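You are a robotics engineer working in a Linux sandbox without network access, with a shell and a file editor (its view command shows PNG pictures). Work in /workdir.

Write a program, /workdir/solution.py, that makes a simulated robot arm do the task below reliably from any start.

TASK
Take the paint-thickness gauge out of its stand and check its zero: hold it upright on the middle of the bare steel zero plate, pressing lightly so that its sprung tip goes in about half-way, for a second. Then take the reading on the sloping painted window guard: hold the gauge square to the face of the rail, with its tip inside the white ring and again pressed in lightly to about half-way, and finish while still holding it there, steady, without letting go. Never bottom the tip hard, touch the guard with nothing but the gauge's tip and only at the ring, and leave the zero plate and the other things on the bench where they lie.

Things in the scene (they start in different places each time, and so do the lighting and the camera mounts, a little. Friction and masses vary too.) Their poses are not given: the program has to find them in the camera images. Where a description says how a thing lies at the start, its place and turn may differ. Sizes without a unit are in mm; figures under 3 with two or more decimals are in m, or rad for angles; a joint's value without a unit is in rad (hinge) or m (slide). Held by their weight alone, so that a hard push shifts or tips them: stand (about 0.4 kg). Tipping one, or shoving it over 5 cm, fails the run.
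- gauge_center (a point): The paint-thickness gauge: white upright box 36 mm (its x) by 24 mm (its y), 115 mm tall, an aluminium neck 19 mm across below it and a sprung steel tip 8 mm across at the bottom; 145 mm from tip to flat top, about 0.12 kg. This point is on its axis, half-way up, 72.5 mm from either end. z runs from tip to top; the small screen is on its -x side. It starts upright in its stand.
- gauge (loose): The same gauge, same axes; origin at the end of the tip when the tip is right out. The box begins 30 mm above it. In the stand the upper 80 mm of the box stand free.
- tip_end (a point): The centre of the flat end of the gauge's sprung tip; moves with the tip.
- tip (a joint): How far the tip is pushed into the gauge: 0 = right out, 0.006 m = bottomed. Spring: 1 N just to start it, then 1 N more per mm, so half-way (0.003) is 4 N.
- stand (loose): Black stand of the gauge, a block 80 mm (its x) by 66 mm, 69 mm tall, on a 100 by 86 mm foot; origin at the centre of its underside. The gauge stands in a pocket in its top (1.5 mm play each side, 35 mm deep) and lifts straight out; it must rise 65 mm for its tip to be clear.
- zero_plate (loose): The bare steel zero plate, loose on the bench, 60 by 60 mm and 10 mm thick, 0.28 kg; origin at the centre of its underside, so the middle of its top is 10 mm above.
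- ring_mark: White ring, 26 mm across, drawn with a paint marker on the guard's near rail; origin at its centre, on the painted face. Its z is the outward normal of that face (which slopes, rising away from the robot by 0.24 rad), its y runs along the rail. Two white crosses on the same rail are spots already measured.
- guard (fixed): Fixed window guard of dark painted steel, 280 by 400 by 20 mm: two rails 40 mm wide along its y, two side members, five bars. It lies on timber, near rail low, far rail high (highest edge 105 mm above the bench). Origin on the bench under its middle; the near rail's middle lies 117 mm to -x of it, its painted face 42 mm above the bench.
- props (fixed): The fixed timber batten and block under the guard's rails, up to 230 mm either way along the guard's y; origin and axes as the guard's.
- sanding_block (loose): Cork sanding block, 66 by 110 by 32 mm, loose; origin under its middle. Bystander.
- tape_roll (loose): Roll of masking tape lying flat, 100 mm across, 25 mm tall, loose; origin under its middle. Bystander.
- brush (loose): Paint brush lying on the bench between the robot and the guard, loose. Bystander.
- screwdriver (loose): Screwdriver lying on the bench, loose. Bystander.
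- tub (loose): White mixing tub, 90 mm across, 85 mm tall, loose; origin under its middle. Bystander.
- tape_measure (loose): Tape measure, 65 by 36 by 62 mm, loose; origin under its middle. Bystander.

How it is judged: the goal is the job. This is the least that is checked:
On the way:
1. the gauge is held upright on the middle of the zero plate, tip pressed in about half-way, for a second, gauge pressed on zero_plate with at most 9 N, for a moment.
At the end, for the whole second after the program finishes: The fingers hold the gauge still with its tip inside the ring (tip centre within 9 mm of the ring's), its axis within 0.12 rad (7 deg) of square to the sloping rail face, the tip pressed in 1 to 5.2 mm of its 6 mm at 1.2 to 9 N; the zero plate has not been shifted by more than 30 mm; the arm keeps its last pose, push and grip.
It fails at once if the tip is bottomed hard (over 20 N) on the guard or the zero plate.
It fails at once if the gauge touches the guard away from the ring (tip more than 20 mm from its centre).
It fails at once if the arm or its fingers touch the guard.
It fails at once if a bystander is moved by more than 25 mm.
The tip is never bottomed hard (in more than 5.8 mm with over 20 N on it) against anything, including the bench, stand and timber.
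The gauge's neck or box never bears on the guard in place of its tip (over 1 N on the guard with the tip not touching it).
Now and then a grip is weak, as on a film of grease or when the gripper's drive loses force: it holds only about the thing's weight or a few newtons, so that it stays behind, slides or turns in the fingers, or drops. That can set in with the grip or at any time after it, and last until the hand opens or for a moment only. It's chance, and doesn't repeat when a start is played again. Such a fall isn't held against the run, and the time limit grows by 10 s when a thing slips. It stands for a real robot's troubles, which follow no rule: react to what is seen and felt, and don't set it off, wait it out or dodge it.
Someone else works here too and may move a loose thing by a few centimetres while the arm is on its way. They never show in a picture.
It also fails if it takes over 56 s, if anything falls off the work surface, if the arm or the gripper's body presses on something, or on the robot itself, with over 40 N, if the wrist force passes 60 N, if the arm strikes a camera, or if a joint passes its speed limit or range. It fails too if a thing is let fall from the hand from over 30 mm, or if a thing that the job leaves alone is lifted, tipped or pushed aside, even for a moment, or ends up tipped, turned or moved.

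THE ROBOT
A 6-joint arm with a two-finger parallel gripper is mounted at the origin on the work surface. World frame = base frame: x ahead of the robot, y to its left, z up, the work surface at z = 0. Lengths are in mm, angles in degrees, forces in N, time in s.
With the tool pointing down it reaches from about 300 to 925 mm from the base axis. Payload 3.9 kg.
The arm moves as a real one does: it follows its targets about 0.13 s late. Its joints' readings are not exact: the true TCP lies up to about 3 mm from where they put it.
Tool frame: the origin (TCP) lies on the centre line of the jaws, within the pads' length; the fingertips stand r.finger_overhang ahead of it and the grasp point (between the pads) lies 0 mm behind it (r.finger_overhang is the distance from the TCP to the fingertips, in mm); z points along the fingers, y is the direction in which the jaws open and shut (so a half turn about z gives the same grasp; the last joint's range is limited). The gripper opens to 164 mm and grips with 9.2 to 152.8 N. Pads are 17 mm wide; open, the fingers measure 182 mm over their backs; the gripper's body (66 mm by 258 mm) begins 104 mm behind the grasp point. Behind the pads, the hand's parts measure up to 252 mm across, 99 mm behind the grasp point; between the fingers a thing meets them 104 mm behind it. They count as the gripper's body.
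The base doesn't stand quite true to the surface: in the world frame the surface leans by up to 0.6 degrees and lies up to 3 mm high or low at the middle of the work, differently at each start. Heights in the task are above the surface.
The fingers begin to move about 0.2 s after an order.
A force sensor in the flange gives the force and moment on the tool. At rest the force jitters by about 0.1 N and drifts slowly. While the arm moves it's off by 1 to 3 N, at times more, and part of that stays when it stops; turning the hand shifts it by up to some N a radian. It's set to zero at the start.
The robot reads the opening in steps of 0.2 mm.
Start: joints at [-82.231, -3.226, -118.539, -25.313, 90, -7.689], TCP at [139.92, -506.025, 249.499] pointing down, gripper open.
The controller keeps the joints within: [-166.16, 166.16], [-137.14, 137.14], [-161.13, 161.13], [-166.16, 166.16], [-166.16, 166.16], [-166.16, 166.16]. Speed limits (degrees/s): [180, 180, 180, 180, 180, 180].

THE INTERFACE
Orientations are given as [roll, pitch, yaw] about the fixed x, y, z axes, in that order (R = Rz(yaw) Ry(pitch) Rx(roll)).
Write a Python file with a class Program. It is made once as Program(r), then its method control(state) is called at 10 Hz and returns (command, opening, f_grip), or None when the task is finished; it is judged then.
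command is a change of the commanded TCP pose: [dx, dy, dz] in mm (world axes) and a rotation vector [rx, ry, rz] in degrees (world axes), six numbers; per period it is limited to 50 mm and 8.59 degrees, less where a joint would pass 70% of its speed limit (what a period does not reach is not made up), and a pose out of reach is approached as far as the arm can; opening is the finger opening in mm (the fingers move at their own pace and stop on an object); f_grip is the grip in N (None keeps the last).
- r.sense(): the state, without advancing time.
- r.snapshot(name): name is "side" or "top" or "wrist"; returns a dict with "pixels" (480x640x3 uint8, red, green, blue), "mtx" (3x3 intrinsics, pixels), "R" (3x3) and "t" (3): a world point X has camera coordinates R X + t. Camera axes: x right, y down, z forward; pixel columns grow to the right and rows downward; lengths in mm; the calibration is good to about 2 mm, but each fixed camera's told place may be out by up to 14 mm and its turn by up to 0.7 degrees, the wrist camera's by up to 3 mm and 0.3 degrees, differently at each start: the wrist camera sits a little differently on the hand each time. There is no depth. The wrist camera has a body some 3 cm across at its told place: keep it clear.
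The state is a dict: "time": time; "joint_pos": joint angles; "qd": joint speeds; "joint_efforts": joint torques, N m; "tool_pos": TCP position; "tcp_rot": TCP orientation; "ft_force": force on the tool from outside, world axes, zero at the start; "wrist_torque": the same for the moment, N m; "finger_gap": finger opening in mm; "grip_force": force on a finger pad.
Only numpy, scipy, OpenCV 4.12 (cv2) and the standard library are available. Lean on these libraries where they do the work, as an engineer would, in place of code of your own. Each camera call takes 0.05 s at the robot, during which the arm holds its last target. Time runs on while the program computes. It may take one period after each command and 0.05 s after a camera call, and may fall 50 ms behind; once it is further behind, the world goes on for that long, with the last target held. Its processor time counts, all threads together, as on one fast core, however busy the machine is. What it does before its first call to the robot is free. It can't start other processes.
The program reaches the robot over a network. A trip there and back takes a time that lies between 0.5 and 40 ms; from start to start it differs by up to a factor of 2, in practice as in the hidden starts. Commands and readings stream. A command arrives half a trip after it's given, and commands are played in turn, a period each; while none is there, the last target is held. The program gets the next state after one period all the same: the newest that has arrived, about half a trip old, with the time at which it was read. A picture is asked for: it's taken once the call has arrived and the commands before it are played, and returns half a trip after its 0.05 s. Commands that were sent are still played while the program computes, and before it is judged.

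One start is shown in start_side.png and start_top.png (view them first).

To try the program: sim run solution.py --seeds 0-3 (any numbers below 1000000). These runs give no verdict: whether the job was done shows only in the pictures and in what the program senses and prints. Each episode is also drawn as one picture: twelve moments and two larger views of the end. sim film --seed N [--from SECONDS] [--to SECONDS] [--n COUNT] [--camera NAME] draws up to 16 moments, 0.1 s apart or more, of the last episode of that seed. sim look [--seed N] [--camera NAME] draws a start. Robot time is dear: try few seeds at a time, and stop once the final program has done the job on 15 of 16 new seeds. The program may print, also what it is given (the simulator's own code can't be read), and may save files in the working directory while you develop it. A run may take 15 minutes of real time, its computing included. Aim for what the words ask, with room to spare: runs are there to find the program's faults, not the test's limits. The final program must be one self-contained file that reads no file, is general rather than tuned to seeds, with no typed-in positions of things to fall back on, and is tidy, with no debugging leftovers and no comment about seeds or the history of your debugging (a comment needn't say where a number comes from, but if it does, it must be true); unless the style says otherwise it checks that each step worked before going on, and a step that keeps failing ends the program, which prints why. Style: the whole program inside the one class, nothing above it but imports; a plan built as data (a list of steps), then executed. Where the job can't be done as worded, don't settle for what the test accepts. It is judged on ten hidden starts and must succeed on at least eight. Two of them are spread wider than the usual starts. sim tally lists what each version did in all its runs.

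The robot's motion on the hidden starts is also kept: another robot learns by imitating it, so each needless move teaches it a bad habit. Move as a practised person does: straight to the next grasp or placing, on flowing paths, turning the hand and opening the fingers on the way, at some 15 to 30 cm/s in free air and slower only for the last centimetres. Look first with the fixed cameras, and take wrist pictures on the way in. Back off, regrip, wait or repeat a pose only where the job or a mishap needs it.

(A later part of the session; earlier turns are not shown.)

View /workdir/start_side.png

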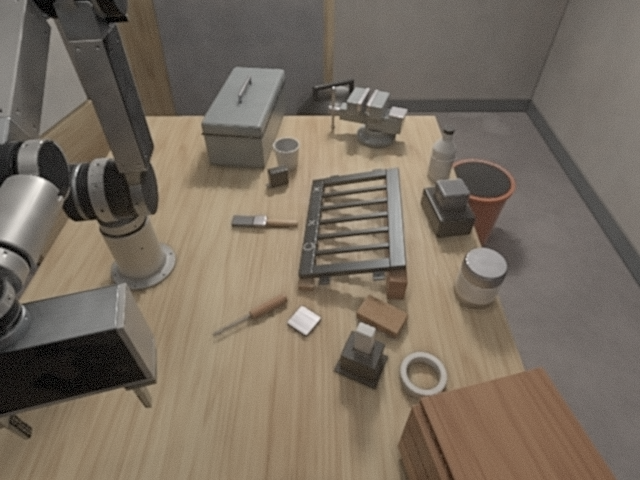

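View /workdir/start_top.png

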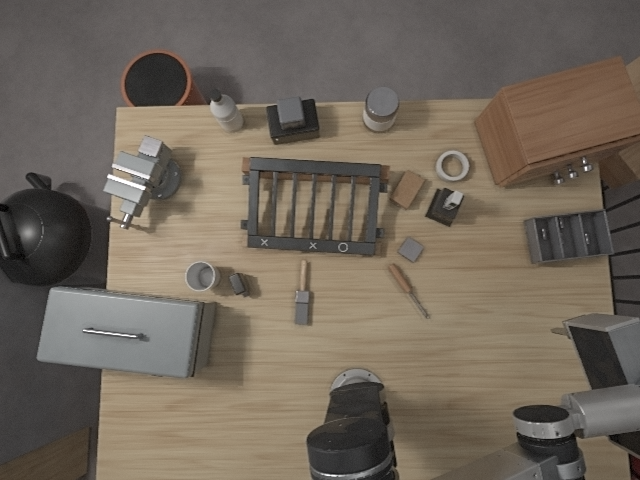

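```bash
cd /workdir; cat > dev/h2.py <<'E'
import sys;sys.path.insert(0,'dev')
from h import *
ims=[]
for f in sorted(glob.glob('logs/r_*'))[:12]:
    log,pics=pickle.load(open(f,'rb'));P.r=type('R',(),dict(finger_overhang=11,snapshot=lambda s,n:dict(pics[2][2]),sense=lambda s:pics[2][3]))();P.calibrate_wrist()
    pp=[p for p in pics[3:] if p[3]['grip_force']>10]
    for p in (pp[1],pp[3]):
        smooth = np.log(cv2.GaussianBlur(p[2]["pixels"].astype(np.float32), (0, 0), 0.7) + 20)
        gx, gy = (np.linalg.norm(cv2.Sobel(smooth, -1, *d), axis=2) / 8 for d in ((1, 0), (0, 1)))
        g=np.hypot(gx,gy);g=(255*g/(g+.08)).astype('u1')
        im=cv2.resize(cv2.cvtColor(g,8)[215:315,258:358],None,fx=3,fy=3,interpolation=cv2.INTER_CUBIC)
        for x,z in((18,30),(18,65),(18,100),(18,145),(8,145)):
            for y in(-12,12):
                q=(P.project(P.mount,P.in_hand((0,100,0),x,y,z))-[258,215]+.5)*3;cv2.circle(im,tuple(q.astype(int)),2,(0,0,255),-1)
        ims.append(im)
cv2.imwrite('dev/o0.png',np.vstack([np.hstack(ims[i*6:i*6+6]) for i in range(4)]))
E
python3 dev/h2.py
```

View /workdir/dev/o0.png

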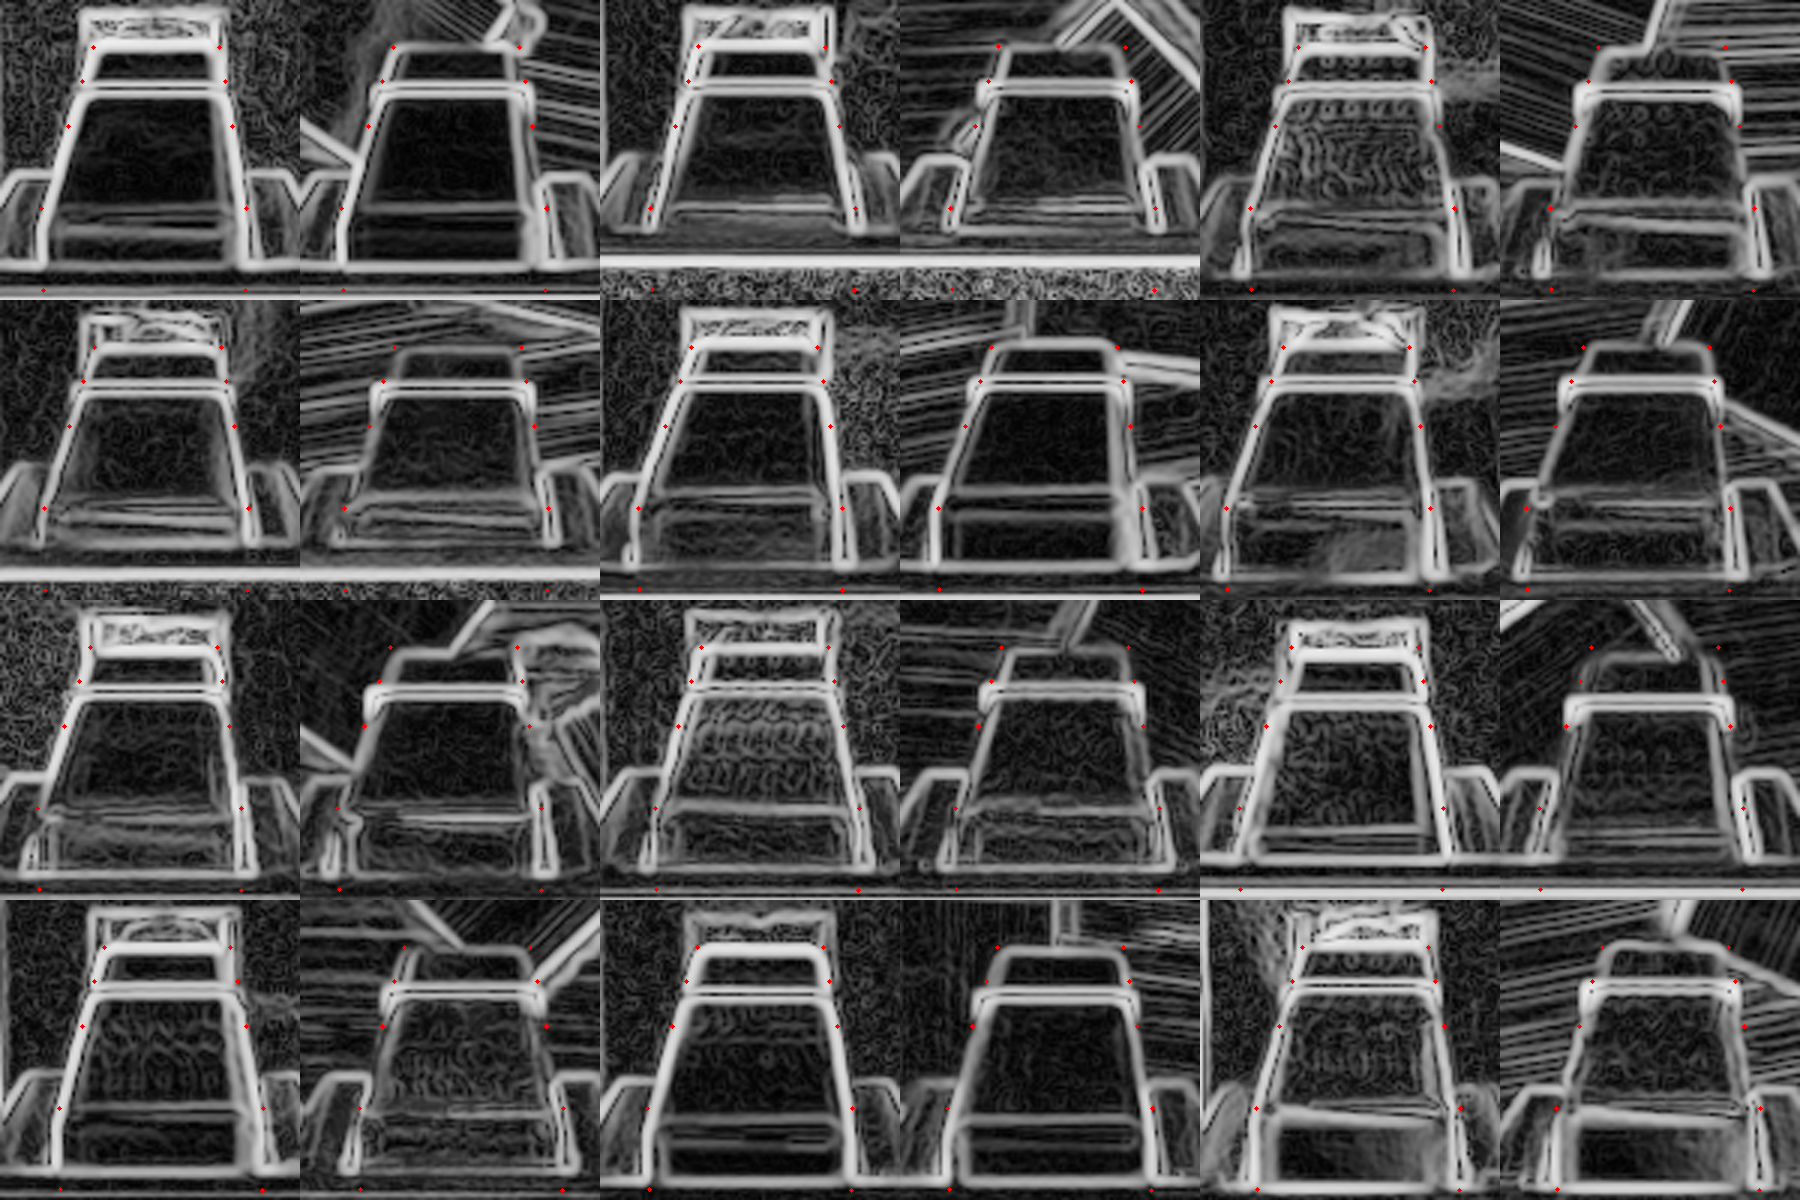

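```bash
cd /workdir; cat > dev/h.py <<'E'
import pickle,glob,numpy as np,cv2,sys,time
sys.path.insert(0,'.')
from solution import *
np.set_printoptions(precision=1,suppress=True,linewidth=220);cv2.setNumThreads(1)
class Q(Program):
    def __init__(s):pass
    @staticmethod
    def in_hand(held, x, y, z):
        tip_x, tip_z, tilt = held
        c, s = np.cos(np.radians(tilt)), np.sin(np.radians(tilt))
        return np.stack(np.broadcast_arrays(tip_x + x * c - z * s, y, tip_z - z * c - x * s), -1)
    def fit_held(self, cam):
        smooth = np.log(cv2.GaussianBlur(cam["pixels"][:320].astype(np.float32), (0, 0), 0.7) + 20)
        gx, gy = (np.linalg.norm(cv2.Sobel(smooth[:, 240:380], -1, *d), axis=2) / 8 for d in ((1, 0), (0, 1)))
        centre = int(self.project(self.mount, [18, 0, 35])[0]) - 240
        middle = slice(centre - 13, centre + 14)
        lum = smooth[:, 240:380][:, middle].mean(2)
        soft = lambda g, k: (g / (abs(g) + k)).astype(np.float32)
        line = soft(np.median(np.minimum(np.roll(lum, 3, 0), np.roll(lum, -3, 0)) - lum, 1), 0.15).clip(0)
        edge, side = soft(np.median(gy[:, middle], 1), 0.04), soft(gx, 0.08) - 0.3
        rows = np.arange(320)
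        line[300:], edge[298:], side[303:] = 0, 0.25, 0
        def score(x, z, tilt):
            held = (x + z * np.tan(np.radians(tilt)), z, tilt)
            at = lambda *p: self.project(self.mount, self.in_hand(held, *p)).astype(np.float32)
            bottom, top, back = ([at(x, y, z) for y in (-W, W)] for x, z in ((17.5, 30), (17.5, 145), (0, 145)))
            row = lambda pair: (pair[0][..., 1] + pair[1][..., 1]) / 2
            facing = np.clip((row(top) - row(bottom)) / 20, 0, 1)
            total = facing * (A * np.interp(at(18, 0, 68.5)[..., 1], rows, line) + 25 * np.interp(row(bottom), rows, edge))
            total += 25 * np.interp(row(top), rows, edge)
            for a, b in ((bottom, top), (top, back)):
                length = np.maximum(row(b) - row(a), 0)
                for k in (0, 1):
                    for s in np.linspace(0.05, 0.95, 8):
                        total += self.sample(side, a[k] + s * (b[k] - a[k]) - [240, 0]) * length / 8
            return total - 10 * ((x / 10) ** 2 + (tilt / 20) ** 2), held
        best = np.array([0, 100., 0])
        for spans in (((12, 0.6), (48, 4), (24, 1.5)), ((1.5, 0.15), (6, 0.75), (2, 0.25))):
            grid = np.meshgrid(*[b + np.arange(-r, r + 0.01, s) for b, (r, s) in zip(best, spans)], indexing="ij")
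            grid = [g.reshape(len(g), -1) for g in grid]
            total, held = score(*grid)
            k = total.argmax(); best = np.array([g.flat[k] for g in grid])
        return np.array([h.flat[k] for h in held]), total.flat[k]
W=float(sys.argv[1]) if len(sys.argv)>1 else 12;A=60
P=Q()
if __name__=='__main__':
  al=[]
  for f in sorted(glob.glob('logs/r_*')):
    log,pics=pickle.load(open(f,'rb'));P.r=type('R',(),dict(finger_overhang=11,snapshot=lambda s,n:dict(pics[2][2]),sense=lambda s:pics[2][3]))();P.calibrate_wrist()
    o=[];h=[]
    for p in pics[3:]:
        if p[3]['grip_force']<10: continue
        c=dict(p[2]);t=time.time();a,b=P.fit_held(c);t=time.time()-t;h.append(np.r_[a,b])
    h=np.array(h);al+=list(h[1:]);print('%.3f'%t,'x',h[:,0],'z',h[:,1].round().astype(int),'t',h[:,2],h[1:,3].min().round(1))
  print(np.mean(al,0),np.std(al,0))
E
python3 dev/h.py 12;python3 dev/h.py 11.7
```

```text
0.038 x [1.8 1.7 1.7 1.8 1.8 1.8 1.8 1.8] z [98 98 98 98 98 98 98 98] t [1.5 1.5 1.5 1.5 1.5 1.5 1.5 1.5] 118.8
0.042 x [ 3.4  0.6  0.9  1.3 -0.3 -2.1 -1.6  0.8 -1.6] z [109 103 108 101 104 112 110 105 110] t [2.  1.  2.  1.5 0.5 0.2 0.2 1.8 0.2] 94.0
0.042 x [-1.9  1.8 -0.7 -1.5 -0.3 -0.8 -0.4 -0.6 -0.6] z [ 92  95 104 109 100 101  98  98  98] t [-0.5  1.2  0.8  1.   0.5  0.  -0.2 -0.2 -0.2] 94.3
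0.039 x [ 1.2  0.1 -0.7 -1.  -1.   2.6  2.6  2.5  2.8] z [ 98  98 106 104 106  95  95  98  96] t [0.5 0.2 0.8 0.2 0.5 1.8 1.8 2.  2. ] 87.4
0.040 x [ 0.8 -0.1 -1.2  1.5  1.9  1.6  1.6  1.5  1.5] z [98 99 99 98 96 98 98 98 98] t [-0.5 -0.8 -1.5  0.5  0.5  0.5  0.5  0.5  0.5] 94.8
0.040 x [ 1.9  0.9 -1.2 -1.3 -1.2  2.4 -1.1 -1.4 -0.6] z [102 101 110 111 110 102 108 110 102] t [ 1.   0.5  0.2  0.2  0.2  1.8  0.   0.  -0.5] 97.8
0.046 x [-1.2  0.7 -1.9 -1.8 -1.7 -1.4 -1.4 -1.9  0.8] z [ 99  99 106 104 103 102 102 106  99] t [-0.2  1.2  0.2  0.   0.   0.   0.   0.2  1.2] 101.2
0.041 x [-1.2 -1.  -1.9 -2.1  1.1 -0.  -1.9 -0.5  1.2] z [100  99 109 108  96 102 108 101  98] t [-0.5 -0.5  0.2  0.   1.   0.8  0.2  0.2  1.2] 80.2
0.041 x [-3.1 -0.7 -1.8 -1.8 -1.7 -0.   1.7  2. ] z [101  97  99 101  98  95  93  93] t [-0.2  1.   0.5  0.8  0.5  1.2  2.2  2.5] 100.3
0.043 x [-2.8 -0.8 -0.8 -0.9 -1.2  0.5  1.1  0.4  0.9] z [102 102 101 102 102  98  98 102  98] t [-1.2  0.2  0.   0.   0.   1.   1.2  1.5  1.2] 86.8
0.039 x [-2.7  1.2  0.7  0.8  0.8  1.   0.7  2.5  2.1] z [101  98 102 101 101  96 100  94  96] t [-0.8  1.8  2.   2.   2.   1.5  1.8  2.2  2.2] 108.5
0.041 x [ 1.  -0.8  0.9 -0.9 -1.1  1.7  0.   0.7  2.9] z [ 96 118  99 114 117  98  98  99  96] t [ 0.2  2.   0.5  1.5  1.8  1.5 -0.2  0.5  1.8] 95.5
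0.039 x [-1.4  0.2  0.8 -0.6  0.2 -0.6  0.1  0.2  0.9] z [102  98 100 105  98 105  98  98  98] t [0.  0.8 1.5 1.5 1.  1.5 1.  1.  1.2] 90.6
0.038 x [ 4.9  0.6 -2.3 -1.5 -1.7 -1.4 -1.5 -1.5 -2.4] z [102  98 111 108 106 107 108 108 114] t [ 1.8  0.2  0.   0.  -0.2  0.   0.   0.   0.2] 95.6
0.040 x [-0.6 -0.9 -0.9 -0.8 -0.8  1.2  1.2  1.2  1.2] z [104 106 107 105 105 104 104 104 104] t [-0.2 -0.2  0.  -0.2 -0.2  1.2  1.2  1.2  1.2] 89.7
[  0.1 101.9   0.8 117.4] [ 1.4  5.1  0.8 18.1]
0.038 x [-1.5  1.9  1.9  2.1  2.3  2.3  2.1  2.1] z [100  96  96  95  94  94  94  94] t [-0.8  1.2  1.2  1.2  1.2  1.2  1.2  1.2] 119.4
0.039 x [ 3.8  1.1  1.4 -1.5  0.6 -1.7 -1.2  1.7  0.9] z [105  99 104 107 100 106 106  99 100] t [ 1.8  0.8  1.8  0.   0.5 -0.2  0.   1.5  0.8] 95.4
0.039 x [-2.2  2.3 -0.   0.1  0.4  0.   0.6 -0.2 -0.2] z [90 91 96 96 95 96 94 94 94] t [-1.8  1.   0.2  0.2  0.2 -0.2  0.2 -0.5 -0.5] 96.0
0.039 x [ 1.3  0.4  0.3 -0.5 -0.6  3.4  2.9  2.7  3.3] z [ 94  95  96 100 102  91  92  93  92] t [0.2 0.  0.  0.  0.2 1.8 1.5 1.5 1.8] 87.6
0.037 x [-0.7  0.1 -1.   1.8  1.8  1.9  1.9  1.9  1.9] z [95 96 96 95 95 94 94 94 94] t [-1.8 -1.  -1.8  0.2  0.2  0.2  0.2  0.2  0.2] 97.1
0.036 x [ 2.6  1.6 -0.8 -0.8 -0.8  3.1  1.3 -0.4 -0.2] z [ 97  96 105 106 106  96  97 102  99] t [ 0.8  0.2 -0.2  0.   0.   1.5  0.2 -0.5 -0.8] 98.0
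0.037 x [ 8.9  1.3 -1.4 -1.3 -1.  -1.  -0.9 -0.9 -0.9] z [ 80  96 102 100  99  99  98  98  98] t [ 4.8  1.2  0.  -0.2 -0.2 -0.2 -0.2 -0.2 -0.2] 101.6
0.043 x [-0.7 -0.4 -1.3 -3.   1.5  0.3  1.4  1.4  1.6] z [ 96  96 102 114  92  98  98  96  94] t [-0.8 -0.5 -0.2  0.2  0.8  0.2  1.2  1.   1. ] 80.7
0.039 x [-2.3 -0.3 -1.4 -1.4 -0.9  0.5  2.2  2.4] z [94 93 95 97 94 91 89 87] t [-0.8  0.8  0.2  0.5  0.2  1.   2.   2. ] 99.1
0.039 x [-1.7 -0.3  0.  -0.1 -0.8  1.1  1.5  0.9  1.3] z [95 98 96 96 96 94 92 97 94] t [-1.5  0.  -0.2 -0.2 -0.5  0.8  0.8  1.   1. ] 87.6
0.038 x [-1.8  2.7  0.9  1.   1.4  1.3  1.2  2.7  2.7] z [95 91 97 96 94 94 96 91 91] t [-1.   2.   1.5  1.5  1.5  1.2  1.5  2.   2. ] 112.0
0.040 x [ 0.9  1.4  1.2 -0.3 -0.6  2.5  2.8  2.1  3.3] z [ 97  96  94 110 113  93  91  94  92] t [0.2 0.5 0.  1.2 1.5 1.2 1.  1.  1.5] 96.6
0.044 x [-1.3  2.7  1.2  0.4  0.8  0.4  0.4  0.5  1.3] z [98 90 95 96 94 96 94 93 94] t [-0.5  1.5  1.   0.8  0.8  0.8  0.5  0.5  1. ] 92.5
0.045 x [ 5.   1.  -1.1 -0.9 -1.2 -0.9 -1.  -1.1  0.6] z [ 99  94 104 103 102 103 102 104  98] t [ 1.5  0.  -0.2 -0.2 -0.5 -0.2 -0.5 -0.2  0.2] 96.9
0.045 x [-0.3 -0.3  0.  -0.3 -0.3  1.4  1.7  1.6  4.1] z [101 101 101 101 101  97  96 100  96] t [-0.5 -0.5 -0.2 -0.5 -0.5  0.5  0.5  1.   2.2] 89.2
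[  0.7  97.    0.5 118.7] [ 1.4  4.7  0.8 18.2]
```

```bash
cd /workdir; cp solution.py dev/v1.py; python3 - <<'E'
old=open('dev/v1.py').read()
head='''import cv2
import numpy as np
from scipy.optimize import least_squares
from scipy.spatial.transform import Rotation


class Program:
    """Takes the gauge from its stand, zeroes it on the plate and holds it on the ring.

    Units are mm, degrees, N and s. A pose on the bench is [x, y, z, yaw]. Each step of the plan is a generator
    that yields one command per period and returns None, or the name of the trouble that stopped it.
    """

    DT = 0.1
    UP = np.array([0.0, 0.0, 1.0])

    GAUGE_WIDTH = 24.0
    COLLAR = 74.0                       # height above the tip at which the dark collar's upper edge shows
    STAND_TOP, SEAT = 69.0, 4.0         # SEAT: height of the tip while the gauge is in its stand
    PLATE_TOP = 10.0
    RAIL_TOP, RAIL_SLOPE = 42.0, 0.24
    PRELOAD, HALF_WAY = 1.0, 4.0        # tip forces; the spring adds 1 N per mm

    GRASP = 100.0                       # from the tip up to the grasp point
    OPEN, GRIP, LIGHT_GRIP = 64.0, 50.0, 10.0
    SPEED, CLIMB, CREEP, ACCEL = 280.0, 200.0, 10.0, 600.0
    TRIES = 4

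    def __init__(self, r):
        cv2.setNumThreads(1)
        self.r = r
        self.state = r.sense()
        self.pos = np.array(self.state["tool_pos"], float)
        self.rot = Rotation.from_euler("xyz", self.state["tcp_rot"], degrees=True)
        self.vel, self.spin = np.zeros(3), np.zeros(3)
        self.opening, self.grip = self.state["finger_gap"], self.GRIP
        self.held = None                # the gauge in the hand: tip x, tip z and tilt in the tool frame
        self.level = 0.0                # height of the bench at the stand
        self.rays = {"stand": [], "ring": []}
        self.poses = {}

        self.plan = [
            ("survey",),
            ("take_gauge",),
            ("check_zero",),
            ("take_reading",),
        ]
        self.remedies = {
            "stand not seen": [("look_again", "stand")],
            "plate not seen": [("look_again", "plate")],
            "ring not seen": [("look_again", "ring")],
            "grasp missed": [("let_go",), ("look_again", "stand")],
            "gauge stayed behind": [("put_back",)],
            "gauge shifted": [],
            "grip is weak": [("put_back",), ("take_gauge",)],
            "gauge lost": [("let_go",), ("look_again", "stand"), ("take_gauge",)],
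            "no clean press": [],
            "pocket missed": [],
        }
        self.job = self.execute()

    def control(self, state):
        self.state = state
        command = next(self.job, None)
        return None if command is None else (command, self.opening, self.grip)

    def execute(self):
        """Runs the plan; a step that meets trouble is tried again after the remedy for it."""
        todo, failures = list(self.plan), {}
        while todo:
            name, *args = todo[0]
            trouble = yield from getattr(self, name)(*args)
            if trouble is None:
                todo.pop(0)
                continue
            failures[name] = failures.get(name, 0) + 1
            print(f"{self.state['time']:.1f} s, {name}: {trouble}")
            if trouble not in self.remedies or failures[name] >= self.TRIES:
                print(f"Giving up on {name}: {trouble}.")
                yield from self.brake()
                return
            if name == "put_back" and trouble == "gauge lost":
                todo.pop(0)
            todo[:0] = [step for step in self.remedies[trouble] if step != todo[0]]
        print("Holding the gauge on the ring.")

    # ---------------------------------------------------------------- steps

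    def survey(self):
        """Finds the stand, the plate and the ring with the fixed cameras."""
        top, side = (self.develop(self.r.snapshot(name)) for name in ("top", "side"))
        self.calibrate_wrist()
        found = {"stand": self.search(top, side, "stand"), "plate": self.search(top, side, "plate"),
                 "ring": self.search_ring(top)}
        for kind, (score, pose) in found.items():
            print(kind, "%.2f" % score, pose)  #D
            if score < 0.2:
                return f"no {kind} on the bench"
            self.poses[kind] = pose
        yield from ()

    def take_gauge(self):
        """Grips the gauge across its narrow way and draws it out of the stand."""
        def goal():
            stand = self.poses["stand"]
            return stand[:3] + self.UP * (self.SEAT + self.GRASP), self.down(stand[3])

        self.opening, self.grip = self.OPEN, self.GRIP
        funnel = [(1.5, 0), (8, 45), (25, 72), (60, 100), (350, 145)]
        trouble = yield from self.travel(goal, funnel, "stand", looks=(240, 125, 55), close=True)
        if trouble:
            return trouble
        for _ in range(10):
            if self.state["grip_force"] > 0.6 * self.GRIP:
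                break
            yield self.halt()
        if abs(self.state["finger_gap"] - self.GAUGE_WIDTH) > 2:
            return "grasp missed"
        self.held, self.mishaps, self.margin = np.array([0.0, self.GRASP, 0.0]), 0, 0.0
        cam = self.develop_wrist(self.wrist())
        shift, contrast = self.collar(cam, 12)
        print(" collar", shift, contrast)  #D
        if abs(shift) > 10 or contrast < 0.1:
            return "grasp missed"
        self.held[0] = -shift / 2
        self.gripped, self.collar_shift = self.held.copy(), self.collar(cam, 4)[0]
        self.pocket = self.point(), self.frame()

        checked = False
        while self.point()[2] < self.level + self.STAND_TOP:
            cam = None
            if not checked and self.point()[2] > self.level + self.SEAT + 15:
                cam, checked = self.wrist(), True
            self.vel = self.UP * min(self.vel[2] + self.DT * (200 + 4 * self.vel[2]), 160)
            yield self.advance()
            if self.feel() or (cam is not None and self.shifted(self.develop_wrist(cam))):
                return "gauge stayed behind"

    def check_zero(self):
        """Presses the upright gauge on the middle of the plate for a good second."""
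        def goal():
            spot = self.poses["plate"][:3] + self.UP * (self.PLATE_TOP + 7 + self.margin)
            return spot, self.down(self.poses["ring"][3])

        funnel = [(1.5, 0), (8, 15), (25, 25), (50, 80)]
        trouble = yield from self.travel(goal, funnel, "plate", looks=(130, 70, 30), leave=(68, 85), creep=True)
        return trouble or (yield from self.press(self.UP, reach=13, hold=1.3))

    def take_reading(self):
        """Presses the gauge on the ring, square to the rail."""
        axes = self.rail_axes(self.poses["ring"][3])
        normal, square = axes[:, 2], Rotation.from_matrix(axes * [1, -1, -1])

        def goal():
            return self.poses["ring"][:3] + normal * (9 + self.margin), square

        funnel = [(1.5, 0), (8, 15), (25, 25), (50, 65)]
        trouble = yield from self.travel(goal, funnel, "ring", looks=(260, 150, 80, 45), leave=(20, 80),
                                         creep=True, axis=normal)
        return trouble or (yield from self.press(normal, reach=19, hold=0.6))

    def look_again(self, kind):
        """Rises to a clear view of a thing that was not where it was expected and searches more widely."""
        pose = self.poses[kind]
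        rot = self.frame()
        height = 290 - (0 if self.held is None else self.held[1])
        spot = np.r_[pose[:2], height] + rot.apply([-45, -40, 0])
        trouble = yield from self.travel(lambda: (spot, rot), [(0, 0)], leave=(height - 130, height - 90))
        if trouble:
            return trouble
        for _ in range(2):
            yield self.halt()
        if not self.track(self.develop_wrist(self.wrist()), kind, wide=True):
            return f"the {kind if kind != 'stand' else 'gauge'} cannot be found"

    def let_go(self):
        """Stops and opens the hand."""
        yield from self.brake()
        self.held, self.opening = None, self.OPEN
        for _ in range(10):
            if self.state["finger_gap"] > self.OPEN - 20:
                break
            yield self.halt()

    def put_back(self):
        """Returns a slipping gauge to its pocket and lets go, so that it can be gripped afresh."""
        mouth, rot = self.pocket
        nudge = [0, 2, -2, 4][self.mishaps_at_pocket % 4]
        mouth = mouth + rot.apply([nudge, 0, 0])
        if np.linalg.norm((mouth - self.point())[:2]) > 12:
            above = mouth + self.UP * 80
            trouble = yield from self.travel(lambda: (above, rot), [(8, 0), (50, 30)], leave=(20, 80), careful=True)
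            if trouble:
                return trouble
        yield from self.brake()
        for _ in range(2):
            yield self.halt()
        if self.feel() == "gauge lost":
            return "gauge lost"
        self.shifted(self.develop_wrist(self.wrist()))
        height = self.point()[2] - mouth[2]
        if height > 38:
            above = mouth + self.UP * 45
            yield from self.travel(lambda: (above, rot), [(1, 0), (4, max(height - 45, 0))], careful=True)
        self.grip = self.LIGHT_GRIP
        loads = []
        while self.point()[2] > mouth[2] + 10:
            loads.append(self.state["ft_force"][2])
            if len(loads) > 4 and loads[-1] - np.median(loads[2:]) > 2.5:
                break
            self.vel = -self.UP * (self.CREEP if self.point()[2] > mouth[2] + 28 else 3 * self.CREEP)
            yield self.advance()
        for _ in range(2):
            yield self.halt()
        self.shifted(self.develop_wrist(self.wrist()))
        print(" put back at", self.point() - mouth, np.round(loads, 1))  #D
        if self.point()[2] > mouth[2] + 26:
            self.mishaps_at_pocket += 1
            self.grip = self.GRIP
            yield from self.back_off(self.UP, 10)
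            return "pocket missed"
        yield from self.let_go()

    # ---------------------------------------------------------------- touch

    def feel(self):
        """Trouble with the grip that the fingers themselves report."""
        if self.held is None:
            return None
        if self.state["finger_gap"] < self.GAUGE_WIDTH - 4:
            return "gauge lost"

    def mishap(self, trouble):
        """One slip is allowed for; a second one in the same grip calls for a fresh grip."""
        self.mishaps += 1
        return trouble if self.mishaps < 2 else "grip is weak"

    def press(self, normal, reach, hold):
        """Creeps on until the tip meets the surface, presses it half-way in and holds it there."""
        def load():
            return float(np.dot(self.state["ft_force"], normal))

        def depth():
            return -float(np.dot(self.state["tool_pos"], normal))

        start, last, free = -self.pos @ normal, -np.inf, []
        self.vel, self.spin = -normal * self.CREEP, np.zeros(3)
        while len(free) < 3 or load() - np.median(free[-6:]) < self.PRELOAD + 0.5:
            if depth() - last < 2 * self.CREEP * self.DT:       # the reading is off while the arm brakes
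                free.append(load())
            last = depth()
            if self.feel():
                return self.feel()
            if last - start > reach + 2 * self.margin:
                yield from self.back_off(normal, reach + 2 * self.margin)
                self.shifted(self.develop_wrist(self.wrist()))
                return self.mishap("no clean press")
            yield self.advance()
        baseline = free[-7:-1]
        zero = np.median(baseline)
        contact = depth() - (load() - zero - self.PRELOAD)
        print(" contact after %.1f" % (contact - start), np.round(np.array(free) - zero, 1))  #D
        if np.ptp(baseline) < 1.6:
            push = contact + self.HALF_WAY - self.PRELOAD + self.pos @ normal
            forces, steady = [], 0
            while depth() - contact < 5.5 and len(forces) < 40 and not self.feel():
                self.vel = -normal * push / self.DT
                yield self.advance()
                forces.append(load() - zero)
                short = self.HALF_WAY - np.mean(forces[-2:])
                push = np.clip(short, -2, 1.2) if len(forces) % 4 == 0 and abs(short) > 0.5 else 0.0
                steady = steady + 1 if abs(short) < 1.0 else 0
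                if steady * self.DT >= hold and abs(short) < 0.7:
                    print(" force", np.round(forces, 1), "depth %.1f" % (depth() - contact))  #D
                    self.vel = np.zeros(3)
                    if not self.shifted(self.develop_wrist(self.wrist())):
                        return None
                    break
            print(" force!", np.round(forces, 1), "depth %.1f" % (depth() - contact))  #D
        else:
            self.margin += 6.0
        yield from self.back_off(normal, 14)
        self.shifted(self.develop_wrist(self.wrist()))
        return self.feel() or self.mishap("no clean press")

    # ---------------------------------------------------------------- motion

    def point(self):
        """The commanded place of what is being steered: the tip of the gauge if it is held, else the TCP."""
        return self.pos if self.held is None else self.pos + self.rot.apply([self.held[0], 0, self.held[1]])

    def frame(self):
        """The commanded orientation of what is being steered; z points down the gauge if it is held."""
        return self.rot if self.held is None else self.rot * Rotation.from_euler("y", self.held[2], degrees=True)

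    def advance(self):
        """The command for one period at the present velocity, turning about the steered point."""
        target = self.point() + self.vel * self.DT
        turn = self.spin * self.DT
        self.rot = Rotation.from_rotvec(turn, degrees=True) * self.rot
        move = target - self.point()
        self.pos = self.pos + move
        return np.r_[move, turn]

    def halt(self):
        self.vel, self.spin = np.zeros(3), np.zeros(3)
        return self.advance()

    def brake(self):
        while np.linalg.norm(self.vel) > 1:
            self.vel = self.chase(np.zeros(3), self.vel, 0, 1.5 * self.ACCEL)
            self.spin = self.spin / 2
            yield self.advance()

    def back_off(self, direction, distance):
        for share in (0.1, 0.2, 0.3, 0.25, 0.15, 0.0, 0.0):
            self.vel, self.spin = direction * distance * share / self.DT, np.zeros(3)
            yield self.advance()

    def chase(self, error, rate, top, accel):
        """The next velocity that closes an error without overshoot, within a speed and an acceleration."""
        size, kick = np.linalg.norm(error), accel * self.DT
        speed = min(top, np.sqrt(kick ** 2 / 4 + 1.4 * accel * size) - kick / 2, size / self.DT)
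        change = error * speed / max(size, 1e-9) - rate
        return rate + change * min(1.0, kick / max(np.linalg.norm(change), 1e-9))

    def glide(self, goal, funnel, leave, creep, axis, accel):
        """Sets the velocity for each period of one flowing move and yields the distance still to go.

        The move rises through the heights `leave` before it gathers speed sideways, and comes down along `axis`,
        no lower above the goal than `funnel` (pairs of sideways error and height) allows.
        """
        shear = axis[:2] / axis[2]
        across, rise = self.vel[:2].copy(), self.vel[2:].copy()
        target, rot = goal()
        way = np.linalg.norm((target - self.point())[:2])
        turn_rate = np.clip(np.degrees((rot * self.frame().inv()).magnitude()) / (way / self.SPEED + 0.1), 15, 80)
        clear = leave is None or way < 30
        while True:
            target, rot = goal()
            here = self.point()
            height = here[2] - target[2]
            error = target[:2] + shear * height - here[:2]
            turn = (rot * self.frame().inv()).as_rotvec(degrees=True)
            off = np.linalg.norm(error) + 1.5 * np.linalg.norm(turn)
            if off < 0.3 and -1.5 < height < 0.3:
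                return
            gate = 1.0 if clear else np.interp(here[2] - self.level, leave, (0, 1))
            clear = gate >= 1
            lift = np.interp(off, *zip(*funnel)) - height
            if not clear:
                lift = max(lift, self.level + leave[1] + 10 - here[2])
            if lift > 0:
                rise = self.chase(np.array([lift]), rise, self.CLIMB, min(accel, 200 + 4 * abs(rise[0])))
            elif creep:
                top = min(self.CLIMB, 4 * max(height, 0) + self.CREEP)
                rise = self.chase(np.array([lift - 5 * (off < 0.3)]), rise, top, accel)
            else:
                rise = self.chase(np.array([lift]), rise, min(self.CLIMB, 4 * max(height, 0) + 40), accel)
            across = self.chase(error, across, self.SPEED * gate, accel)
            self.spin = self.chase(turn, self.spin, turn_rate * gate, 200.0)
            self.vel = np.r_[across + shear * rise * gate, rise]
            yield np.linalg.norm(target - here)

    def travel(self, goal, funnel, kind=None, looks=(), leave=None, creep=False, axis=UP, close=False, careful=False):
        """Moves to the goal, correcting it from wrist pictures taken at the distances `looks`."""
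        seen = False
        for far in self.glide(goal, funnel, leave, creep, axis, self.ACCEL / 2 if careful else self.ACCEL):
            cam = None
            if looks and far < looks[0] and (far < looks[-1] or self.in_view(kind)):
                looks = [d for d in looks if d < far - (15 if far > looks[-1] + 25 else 0)]
                cam = self.wrist()
            if close and seen and not looks and far < 10:
                self.opening = 0.0
            yield self.advance()
            if self.feel():
                return self.feel()
            if cam is None:
                continue
            self.develop_wrist(cam)
            if self.held is not None and self.shifted(cam):
                return self.mishap("gauge shifted")
            seen = self.track(cam, kind) or (kind == "ring" and bool(self.rays[kind]))
            if kind == "stand":
                self.track(cam, "plate")
            if not seen and not looks:
                return f"{kind} not seen"

    # ---------------------------------------------------------------- geometry

'''
g=old[old.index("    @staticmethod\n    def down"):old.index("    # pictures")].replace("rail_frame","rail_axes")
g+='''    @staticmethod
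    def in_hand(held, x, y, z):
        """Tool coordinates of a point given in the gauge's own frame."""
        c, s = np.cos(np.radians(held[2])), np.sin(np.radians(held[2]))
        return np.stack(np.broadcast_arrays(held[0] + x * c - z * s, y, held[1] - z * c - x * s), -1)

    # ---------------------------------------------------------------- pictures

'''
pic=old[old.index("    def develop"):old.index("    def hand_mask")]
pic+='''    def wrist(self):
        cam = dict(self.r.snapshot("wrist"))
        cam["t"] = cam["t"] + self.mount_shift
        return cam

    def develop_wrist(self, cam):
        """Develops a wrist picture, masking what the hand and the held gauge cover."""
        gap = self.state["finger_gap"]
        parts = [self.box(66, 320, -150, -113)]
        for side in (-1, 1):
            parts.append(np.vstack([self.box(19, 14, 12, 12) + [0, side * (gap / 2 + 5), 0],
                                    self.box(30, 26, -60, -60) + [0, side * (gap / 2 + 11), 0]]))
        if self.held is not None:
            parts.append(self.in_hand(self.held, *self.box(40, 28, 28, 147).T))
        cam["seen"] = np.ones(cam["pixels"].shape[:2], np.float32)
        for part in parts:
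            self.fill(cam["seen"], self.project(self.mount, part), 0.0)
        return self.develop(cam)

    def in_view(self, kind):
        """Whether a wrist picture taken now would show the thing."""
        height, margin = {"stand": (self.STAND_TOP, 60), "plate": (self.PLATE_TOP, 30), "ring": (0, 25)}[kind]
        hand = Rotation.from_euler("xyz", self.state["tcp_rot"], degrees=True)
        u, v = self.project(self.mount, hand.inv().apply(self.poses[kind][:3] + self.UP * height - self.state["tool_pos"]))
        return margin < u < 640 - margin and margin < v < 285

'''
pic+=old[old.index("    @staticmethod\n    def plan_map"):old.index("    def search_ring")].replace('''        found.sort(key=lambda f: -f[0])
        print(kind, "%.2f %.2f" % (found[0][0], found[1][0]))
        return found[0][1]''','''        return max(found, key=lambda f: f[0])''').replace('''        _, score, _, cell = cv2.minMaxLoc(cv2.GaussianBlur(scores, (0, 0), 0.7 / step))
        return score, centre + axes[:, :2] @ (np.array(cell) - n) * step
''','''        return cv2.GaussianBlur(scores, (0, 0), 0.7 / step)
''').replace("def match_ring","def ring_scores").replace("        scores = votes / np.maximum(voters, 12)\n        return cv2.GaussianBlur(scores,","        return cv2.GaussianBlur(votes / np.maximum(voters, 12),")
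pic+='''    def search_ring(self, top):
        """The ring-like mark that lies on a long grey rail, with the yaw of that rail."""
        centre, reach, step = np.array([450.0, 0, self.RAIL_TOP]), 600, 2.5
        scores = self.ring_scores(top, centre, reach, step, np.eye(3), 5.5)
        across, along = np.meshgrid(np.arange(-44, 45, 2.0), np.arange(-240, 241, 8.0))
        strip = np.stack([across, along, np.zeros_like(along)], -1)
        found = []
        for _ in range(3):
            _, score, _, cell = cv2.minMaxLoc(scores)
            cv2.circle(scores, cell, 12, -1.0, -1)
            spot = centre + np.r_[np.array(cell) * step - reach, 0]

            def rail(yaw):
                grey = self.sample(top["grey"], self.project(top, spot + strip @ self.rail_axes(yaw).T)).mean(0)
                return np.sum(np.diff(grey) ** 2), grey[15:30].min() - grey[:8].min()
            yaw = max(range(-45, 46), key=lambda a: rail(a)[0])
            found.append((score * np.clip(rail(yaw)[1] / 0.4, 0, 1), np.r_[spot, yaw]))
        print([round(f[0], 2) for f in found])  #D
        return max(found, key=lambda f: f[0])

'''
pic+=old[old.index("    def outline"):old.index("    def track(")].replace("out * sign])","out * sign, k])").replace("return edges[:, :3], edges[:, 3:], solids[0][1]","return edges[:, :3], edges[:, 3:5], edges[:, 5] == 0").replace('''"warm", 1)''','1)').replace('"log", ','').replace("(solid, name, sign)","(solid, sign)").replace("points, normals, name =","points, normals, main =").replace('if name == "log"','if kind == "stand"').replace("return pose, 0.0, 0\n","return None\n").replace('''        hits = int(np.sum(abs(fit.fun[:-1]) < 1.2))
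        return pose, hits / visible.sum(), hits
''','''        hit = np.zeros(len(points), bool)
        hit[good] = abs(fit.fun[:-1]) < 1.2
        share = min(hit.sum() / visible.sum(), 1.3 * hit[main].sum() / max(visible[main].sum(), 1))
        print("   fit", kind, "%.2f %d %d/%d" % (share, hit.sum(), hit[main].sum(), visible[main].sum()), pose)  #D
        return pose if hit.sum() >= 30 and share > (0.55 if kind == "stand" else 0.8) else None
''')
pic+='''    def triangulate(self, kind, cam, spot, height):
        """Adds the line of sight to `spot` to the earlier ones; `height` is a weak prior for their crossing."""
        eye = -cam["R"].T @ cam["t"]
        ray = (spot - eye) / np.linalg.norm(spot - eye)
        self.rays[kind].append((np.eye(3) - np.outer(ray, ray), eye))
        rows = [p for p, _ in self.rays[kind]] + [0.15 * self.UP]
        values = [p @ e for p, e in self.rays[kind]] + [0.15 * height]
        return np.linalg.lstsq(np.vstack(rows), np.hstack(values), rcond=None)[0]

    def track(self, cam, kind, wide=False):
        """Updates a thing's pose from a wrist picture and tells whether it was seen."""
        pose = self.poses[kind]
        if kind == "ring":
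            axes, reach = self.rail_axes(pose[3]), 10 if self.rays[kind] else 45
            _, score, _, cell = cv2.minMaxLoc(self.ring_scores(cam, pose[:3], reach, 0.5, axes, 3.0))
            spot = pose[:3] + axes[:, :2] @ (np.array(cell) * 0.5 - reach)
            print("   ring %.2f" % score, spot)  #D
            if score > 0.35:
                pose[:3] = self.triangulate(kind, cam, spot, self.RAIL_TOP + self.level)
            return score > 0.35
        pose = np.r_[pose[:2], self.level, pose[3]]
        turns = np.arange(-90, 90, 10) if wide else np.arange(-20, 21, 10)
        score, rough = self.match(cam, kind, pose, 120 if wide else 70, pose[3] + turns, 2.5)
        fine = self.refine(cam, kind, rough) if score > 0.3 else None
        if fine is None:
            return False
        height = self.STAND_TOP if kind == "stand" else self.PLATE_TOP
        eye, spot = -cam["R"].T @ cam["t"], fine[:3] + self.UP * height

        def on_bench():
            return eye + (spot - eye) * (self.level + height - eye[2]) / (spot[2] - eye[2]) - self.UP * height
        if kind == "stand":
            if np.linalg.norm(on_bench() - pose[:3]) > 5:
                self.rays[kind].clear()
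            self.level = np.clip(self.triangulate(kind, cam, spot, self.level + height)[2] - height, -7, 7)
        self.poses[kind] = np.r_[on_bench(), fine[3]]
        print("    ->", self.poses[kind])  #D
        return True

    # ---------------------------------------------------------------- the gauge in the hand

    def collar(self, cam, reach):
        """How many pixels below its expected row the collar shows, and its contrast."""
        u, v = self.project(self.mount, self.in_hand(self.held, 18, 0, self.COLLAR))
        shifts = np.arange(-reach - 2, reach + 2.01, 0.1)
        profile = np.log(self.sample(cam["lum"], np.stack(np.meshgrid(u + np.arange(-14, 15), v + shifts), -1)).mean(1))
        slope = profile[40:] - profile[:-40]
        slope = profile[30:-10] - profile[10:-30]
        weights = np.maximum(slope - 0.6 * slope.max(), 0) * (abs(np.arange(len(slope)) - slope.argmax()) < 20) + 1e-9
        return float(np.average(shifts[20:-20], weights=weights)), float(slope.max())

    def fit_held(self, cam):
        """The gauge's pose in the fingers, from its outline and its collar."""
        left, bottom_row = 240, 320
        patch = np.log(cv2.GaussianBlur(cam["pixels"][:bottom_row, left:left + 140].astype(np.float32), (0, 0), 0.7) + 20)
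        gx, gy = (np.linalg.norm(cv2.Sobel(patch, -1, *d), axis=2) / 8 for d in ((1, 0), (0, 1)))
        centre = int(self.project(self.mount, [18, 0, 35])[0]) - left
        middle = slice(centre - 13, centre + 14)
        lum = patch[:, middle].mean(2)
        line = np.median(np.minimum(np.roll(lum, 3, 0), np.roll(lum, -3, 0)) - lum, 1).clip(0)
        edge = np.median(gy[:, middle], 1)
        line, edge, side = line / (line + 0.15), edge / (edge + 0.04), gx / (gx + 0.08) - 0.3
        line[300:], edge[298:], side[303:] = 0, 0.25, 0         # rows that the gripper's body covers

        def rate(held):
            def ends(x, z):
                return [self.project(self.mount, self.in_hand(held, x, y, z)) for y in (-11.9, 11.9)]

            def row(pair):
                return (pair[0][..., 1] + pair[1][..., 1]) / 2

            def read(profile, pair):
                return np.interp(row(pair), np.arange(bottom_row), profile)

            foot, top, back = ends(17.5, 30), ends(17.5, 145), ends(0, 145)
            facing = np.clip((row(top) - row(foot)) / 20, 0, 1)
            total = facing * (60 * read(line, ends(18, 68.5)) + 25 * read(edge, foot)) + 25 * read(edge, top)
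            for a, b in ((foot, top), (top, back)):
                length = np.maximum(row(b) - row(a), 0)
                for s in np.linspace(0.05, 0.95, 8):
                    total += sum(self.sample(side, p + s * (q - p) - [left, 0]) for p, q in zip(a, b)) * length / 8
            return total

        best = np.array([0, self.GRASP, 0])
        for spans in (((12, 0.6), (48, 4), (24, 1.5)), ((1.5, 0.15), (6, 0.75), (2, 0.25))):
            grid = np.meshgrid(*[b + np.arange(-r, r + 0.01, s) for b, (r, s) in zip(best, spans)])
            x, z, tilt = (g.reshape(len(g), -1) for g in grid)
            held = (x + z * np.tan(np.radians(tilt)), z, tilt)
            k = np.argmax(rate(held) - 10 * ((x / 10) ** 2 + (tilt / 20) ** 2))
            best = np.array([x.flat[k], z.flat[k], tilt.flat[k]])
        return np.array([h.flat[k] for h in held])

    def shifted(self, cam):
        """Whether the gauge has moved in the fingers since the last picture; if so, notes its new pose."""
        shift, contrast = self.collar(cam, 4)
        fitted = self.fit_held(cam)
        change = abs(fitted - self.held)
        print("   held %.2f %.2f" % (shift - self.collar_shift, contrast), fitted)  #D
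        if contrast > 0.08 and abs(shift - self.collar_shift) < 1.5 and change[1] < 25:
            return False
        self.held, self.margin = fitted, 10.0
        # A slide straight along the fingers shows in the collar's row more exactly than in the outline.
        row = self.project(self.mount, self.in_hand(self.held, 18, 0, self.COLLAR))[1] + self.collar(cam, 4)[0]
        slides = np.arange(-55, 55, 0.25)
        rows = self.project(self.mount, self.in_hand(self.gripped, 18, 0, self.COLLAR - slides))[:, 1]
        slid = self.gripped + [0, slides[np.argmin(abs(rows - row))], 0]
        if abs(fitted[2]) < 3 and abs(slid[1] - fitted[1]) < 12:
            self.held = slid
        self.collar_shift = self.collar(cam, 4)[0]
        print("   now held", self.held)  #D
        return True
'''
s=(head+g+pic).replace("        slope = profile[40:] - profile[:-40]\n","").replace("        self.poses = {}\n","        self.poses = {}\n        self.mishaps_at_pocket = 0\n")
open('solution.py','w').write(s)
E
python3 dev/wrap.py; mkdir -p old; mv logs/* old/; sim run dev/run.py --seeds 11-13 | grep -v "drawn\|printed" | cut -c1-170
```

```text
seed 11: ran (15.5 s, 0.23 s of it while the program computed)
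  peaks (forces smoothed over 0.04 s; joint_speed as a share of its limit): {'wrist_N': 3.96, 'joint_speed': 0.29}
    [np.float32(0.63), np.float32(0.04), np.float32(0.01)]
    stand 0.69 [ 401. -291.    0.    0.]
    plate 0.83 [ 433. -437.    0.   60.]
    ring 0.63 [405.  137.5  42.  -11. ]
       fit stand 0.70 93 20/37 [ 416.1 -283.8  -10.8   -5.7]
        -> [ 413.6 -288.1   -0.    -5.7]
       fit plate 0.80 36 36/45 [ 442.2 -436.8   18.3   56. ]
       fit stand 0.67 82 19/37 [ 415.  -287.8  -17.6   -6.3]
        -> [ 415.1 -290.9    1.2   -6.3]
       fit plate 0.86 63 63/73 [ 446.1 -434.4   10.3   55.9]
        -> [ 446.7 -436.2    1.2   55.9]
       fit stand 0.65 110 21/42 [ 411.8 -291.1   -7.    -6.9]
        -> [ 414.  -291.5    3.7   -6.9]
       fit plate 0.99 78 78/79 [ 444.8 -436.7    3.2   55. ]
        -> [ 444.9 -436.5    3.7   55. ]
     collar 3.083076475656921 0.46872198581695557
       held 0.02 0.46 [-0.8 93.8  0. ]
       held 0.47 0.26 [ -1.8 102.    0.5]
       fit plate 0.99 71 71/72 [ 445.5 -437.7   10.4   54.9]
        -> [ 444.9 -439.4    3.7   54.9]
       held 0.70 0.24 [ -2.7 110.8   1.2]
       fit plate 1.00 60 60/60 [ 446.2 -440.1    6.9   55. ]
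        -> [ 445.8 -440.3    3.7   55. ]
       held 0.58 0.24 [ -3.8 118.2   1.5]
       fit plate 1.00 55 55/55 [ 445.5 -439.7    1.9   55.1]
        -> [ 445.8 -439.7    3.7   55.1]
     contact after 4.5 [ 0.2 -0.1  0.2  0.1 -0.2 -0.1  1.5]
     force [2.5 2.9 2.8 2.8 3.3 3.4 4.2 4.2 4.5 4.7 4.3 4.6 4.4 4.3 4.3 4.5 4.4] depth 3.9
       held 0.42 0.26 [ -2.2 106.8   1. ]
       held 0.61 0.25 [ -1.8 102.2   0.5]
       ring 0.50 [420.1 141.2  45.4]
       held 0.37 0.28 [ -2.  102.8   0.5]
       ring 0.65 [419.7 141.7  45.6]
       held 0.45 0.25 [ -2.  103.    0.5]
       ring 0.69 [419.4 141.3  44.2]
     contact after 8.6 [ 0.2  0.5  0.4  0.5 -0.  -0.4  0.   0.2 -0.1  0.2]
     force [2.6 2.8 2.9 3.3 3.5 3.7 3.6 3.9 3.9] depth 3.5
       held 0.42 0.28 [ -2.5 107.    0.8]
    Holding the gauge on the ring.
    /workdir/logs/r_580874600.pkl maxcpu [63.  66.1 76.9] first 0.22
seed 12: ran (13.49 s, 0.33 s of it while the program computed)
  peaks (forces smoothed over 0.04 s; joint_speed as a share of its limit): {'wrist_N': 3.25, 'joint_speed': 0.17}
    [np.float32(0.68), np.float32(0.0), np.float32(0.08)]
    stand 0.75 [ 599. -275.    0.  -30.]
    plate 0.85 [495. -62.   0.  30.]
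    ring 0.68 [410.  232.5  42.   -8. ]
       fit stand 0.68 104 20/38 [ 603.9 -286.6    3.2  -29.4]
        -> [ 604.9 -285.6   -0.   -29.4]
       fit stand 0.68 89 20/38 [ 602.5 -286.6    4.7  -29.4]
        -> [ 602.5 -286.6    4.6  -29.4]
       fit stand 0.44 77 16/47 [ 601.7 -286.7    4.4  -29.5]
    2.9 s, take_gauge: stand not seen
       fit stand 0.88 76 33/38 [ 601.1 -286.5   10.9  -29.4]
        -> [ 600.7 -286.7    7.   -29.4]
       fit stand 0.91 78 35/38 [ 601.  -286.4   11.4  -29.2]
        -> [ 600.6 -286.6    7.   -29.2]
       fit stand 0.68 89 22/42 [ 601.7 -286.5    6.7  -29.3]
        -> [ 601.7 -286.5    7.   -29.3]
       fit stand 0.53 104 18/44 [ 601.5 -286.6    3.9  -29.6]
    6.0 s, take_gauge: stand not seen
       fit stand 0.81 70 28/38 [ 601.2 -286.2   13.4  -29.3]
        -> [ 600.7 -286.5    7.   -29.3]
       fit stand 0.84 72 30/38 [ 601.1 -286.2   12.7  -29.6]
        -> [ 600.6 -286.5    7.   -29.6]
       fit stand 0.82 95 27/43 [ 601.6 -286.7    7.7  -29.3]
        -> [ 601.5 -286.7    7.   -29.3]
       fit stand 0.51 102 17/43 [ 601.7 -286.6    4.   -29.6]
    9.0 s, take_gauge: stand not seen
       fit stand 0.77 66 23/38 [ 601.2 -286.3   12.2  -29.4]
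        -> [ 600.7 -286.6    7.   -29.4]
       fit stand 0.78 67 25/38 [ 601.2 -286.2   13.3  -29.5]
        -> [ 600.7 -286.5    7.   -29.5]
       fit stand 0.68 84 22/42 [ 601.7 -286.7    8.3  -29.6]
        -> [ 601.5 -286.7    7.   -29.6]
       fit stand 0.48 101 16/43 [ 601.5 -286.5    3.8  -29.5]
    12.0 s, take_gauge: stand not seen
    Giving up on take_gauge: stand not seen.
    /workdir/logs/r_575201433.pkl maxcpu [81.7 85.8 92.7] first 0.22
seed 13: ran (21.32 s, 0.28 s of it while the program computed)
  peaks (forces smoothed over 0.04 s; joint_speed as a share of its limit): {'wrist_N': 3.78, 'joint_speed': 0.36}
    [np.float32(0.39), np.float32(0.15), np.float32(0.0)]
    stand 0.79 [ 445. -201.    0.   45.]
    plate 0.87 [ 585. -265.    0.   45.]
    ring 0.39 [570.  352.5  42.   -5. ]
       fit stand 0.30 90 8/35 [ 436.7 -208.3   -2.1   39.2]
       fit stand 0.84 87 36/46 [ 435.1 -209.3    4.4   39. ]
        -> [ 434.8 -209.    -0.    39. ]
       fit plate 1.00 48 48/48 [ 573.9 -274.6    7.5   46.6]
        -> [ 576.  -275.4   -0.    46.6]
       fit stand 0.87 121 32/46 [ 434.8 -208.9    1.    39. ]
        -> [ 434.7 -209.     0.1   39. ]
       fit plate 1.00 76 76/76 [ 574.3 -273.9    4.9   46.3]
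        -> [ 575.4 -275.2    0.1   46.3]
     collar 0.4040149883596058 0.33941152691841125
       held -2.17 0.37 [-1.2 99.2 -1.5]
       now held [ -0.2 105.5   0. ]
    4.0 s, take_gauge: gauge stayed behind
       held -3.67 0.25 [ -2.1 116.8  -1.2]
       now held [ -0.2 117.    0. ]
       held -0.10 0.30 [ -2.1 116.8  -1.2]
     put back at [0.  0.  8.9] [-1.3 -1.   0. ]
       fit stand 0.07 80 2/38 [ 434.7 -209.1   -0.3   39.2]
       fit plate 1.00 89 89/89 [ 574.2 -274.1    3.8   46.4]
        -> [ 575.1 -275.2    0.1   46.4]
    5.6 s, take_gauge: stand not seen
       fit stand 0.92 79 32/37 [ 435.7 -209.4    6.2   39. ]
        -> [ 435.8 -209.8    2.6   39. ]
       fit stand 0.86 75 28/38 [ 435.5 -209.5    6.2   39. ]
        -> [ 435.6 -209.7    4.2   39. ]
       fit plate 1.00 61 61/61 [ 573.9 -273.9    7.5   46.3]
        -> [ 574.9 -274.6    4.2   46.3]
       fit stand 0.91 130 32/45 [ 435.1 -209.2   -0.2   39. ]
        -> [ 435.6 -208.7    4.5   39. ]
       fit plate 1.00 67 67/67 [ 574.3 -273.8    6.4   46.5]
        -> [ 574.7 -274.2    4.5   46.5]
       fit stand 0.62 109 22/46 [ 435.  -209.1   -0.5   38.8]
        -> [ 435.6 -208.5    3.9   38.8]
       fit plate 1.00 78 78/78 [ 574.3 -273.9    4.9   46.4]
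        -> [ 574.5 -274.1    3.9   46.4]
     collar 1.0599084254549738 0.3683125972747803
       held 0.00 0.35 [ -3.8 104.5  -1.5]
       held 0.27 0.25 [ -1.5 105.5   0.2]
       fit plate 1.00 73 73/73 [ 574.8 -273.9    5.6   46.4]
        -> [ 575.1 -274.3    3.9   46.4]
       held 0.44 0.16 [  0.7 100.8   1.5]
       fit plate 1.00 54 54/54 [ 576.  -274.2    5.1   46.3]
        -> [ 575.8 -274.2    3.9   46.3]
       held 0.34 0.18 [ -2.6 107.8   0. ]
       fit plate 1.00 53 53/53 [ 576.1 -274.2    4.6   46.2]
        -> [ 575.9 -274.1    3.9   46.2]
     contact after 6.4 [-0.6 -0.   0.2  0.3  0.  -0.3 -0.2]
     force [2.4 3.2 3.4 3.5 3.7 3.8 3.9 4.1 4.2 4.1 3.9 4.  3.9 4.1 4. ] depth 2.9
       held 0.40 0.18 [  0.4 102.2   1.5]
       held 0.35 0.19 [  0.4 100.8   1.2]
       ring 0.75 [558.8 347.5  39.4]
       held 0.36 0.20 [  0.4 100.8   1.2]
       ring 0.73 [558.1 344.3  45.7]
       held 0.36 0.18 [ -0.1 103.2   1.2]
       ring 0.74 [557.3 343.9  45.6]
       held 0.34 0.19 [  0.1 100.8   1. ]
       ring 0.70 [557.  343.9  46.4]
     contact after 6.2 [-0.2 -0.  -0.2  0.2 -0.1  0.   0.  -0.1]
     force [2.5 2.9 3.2 3.  3.7 4.  3.8 4.1] depth 3.2
       held 0.30 0.20 [  0.3 101.5   1.2]
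    Holding the gauge on the ring.
    /workdir/logs/r_593989628.pkl maxcpu [58.2 58.8 84. ] first 0.24
3 run
```

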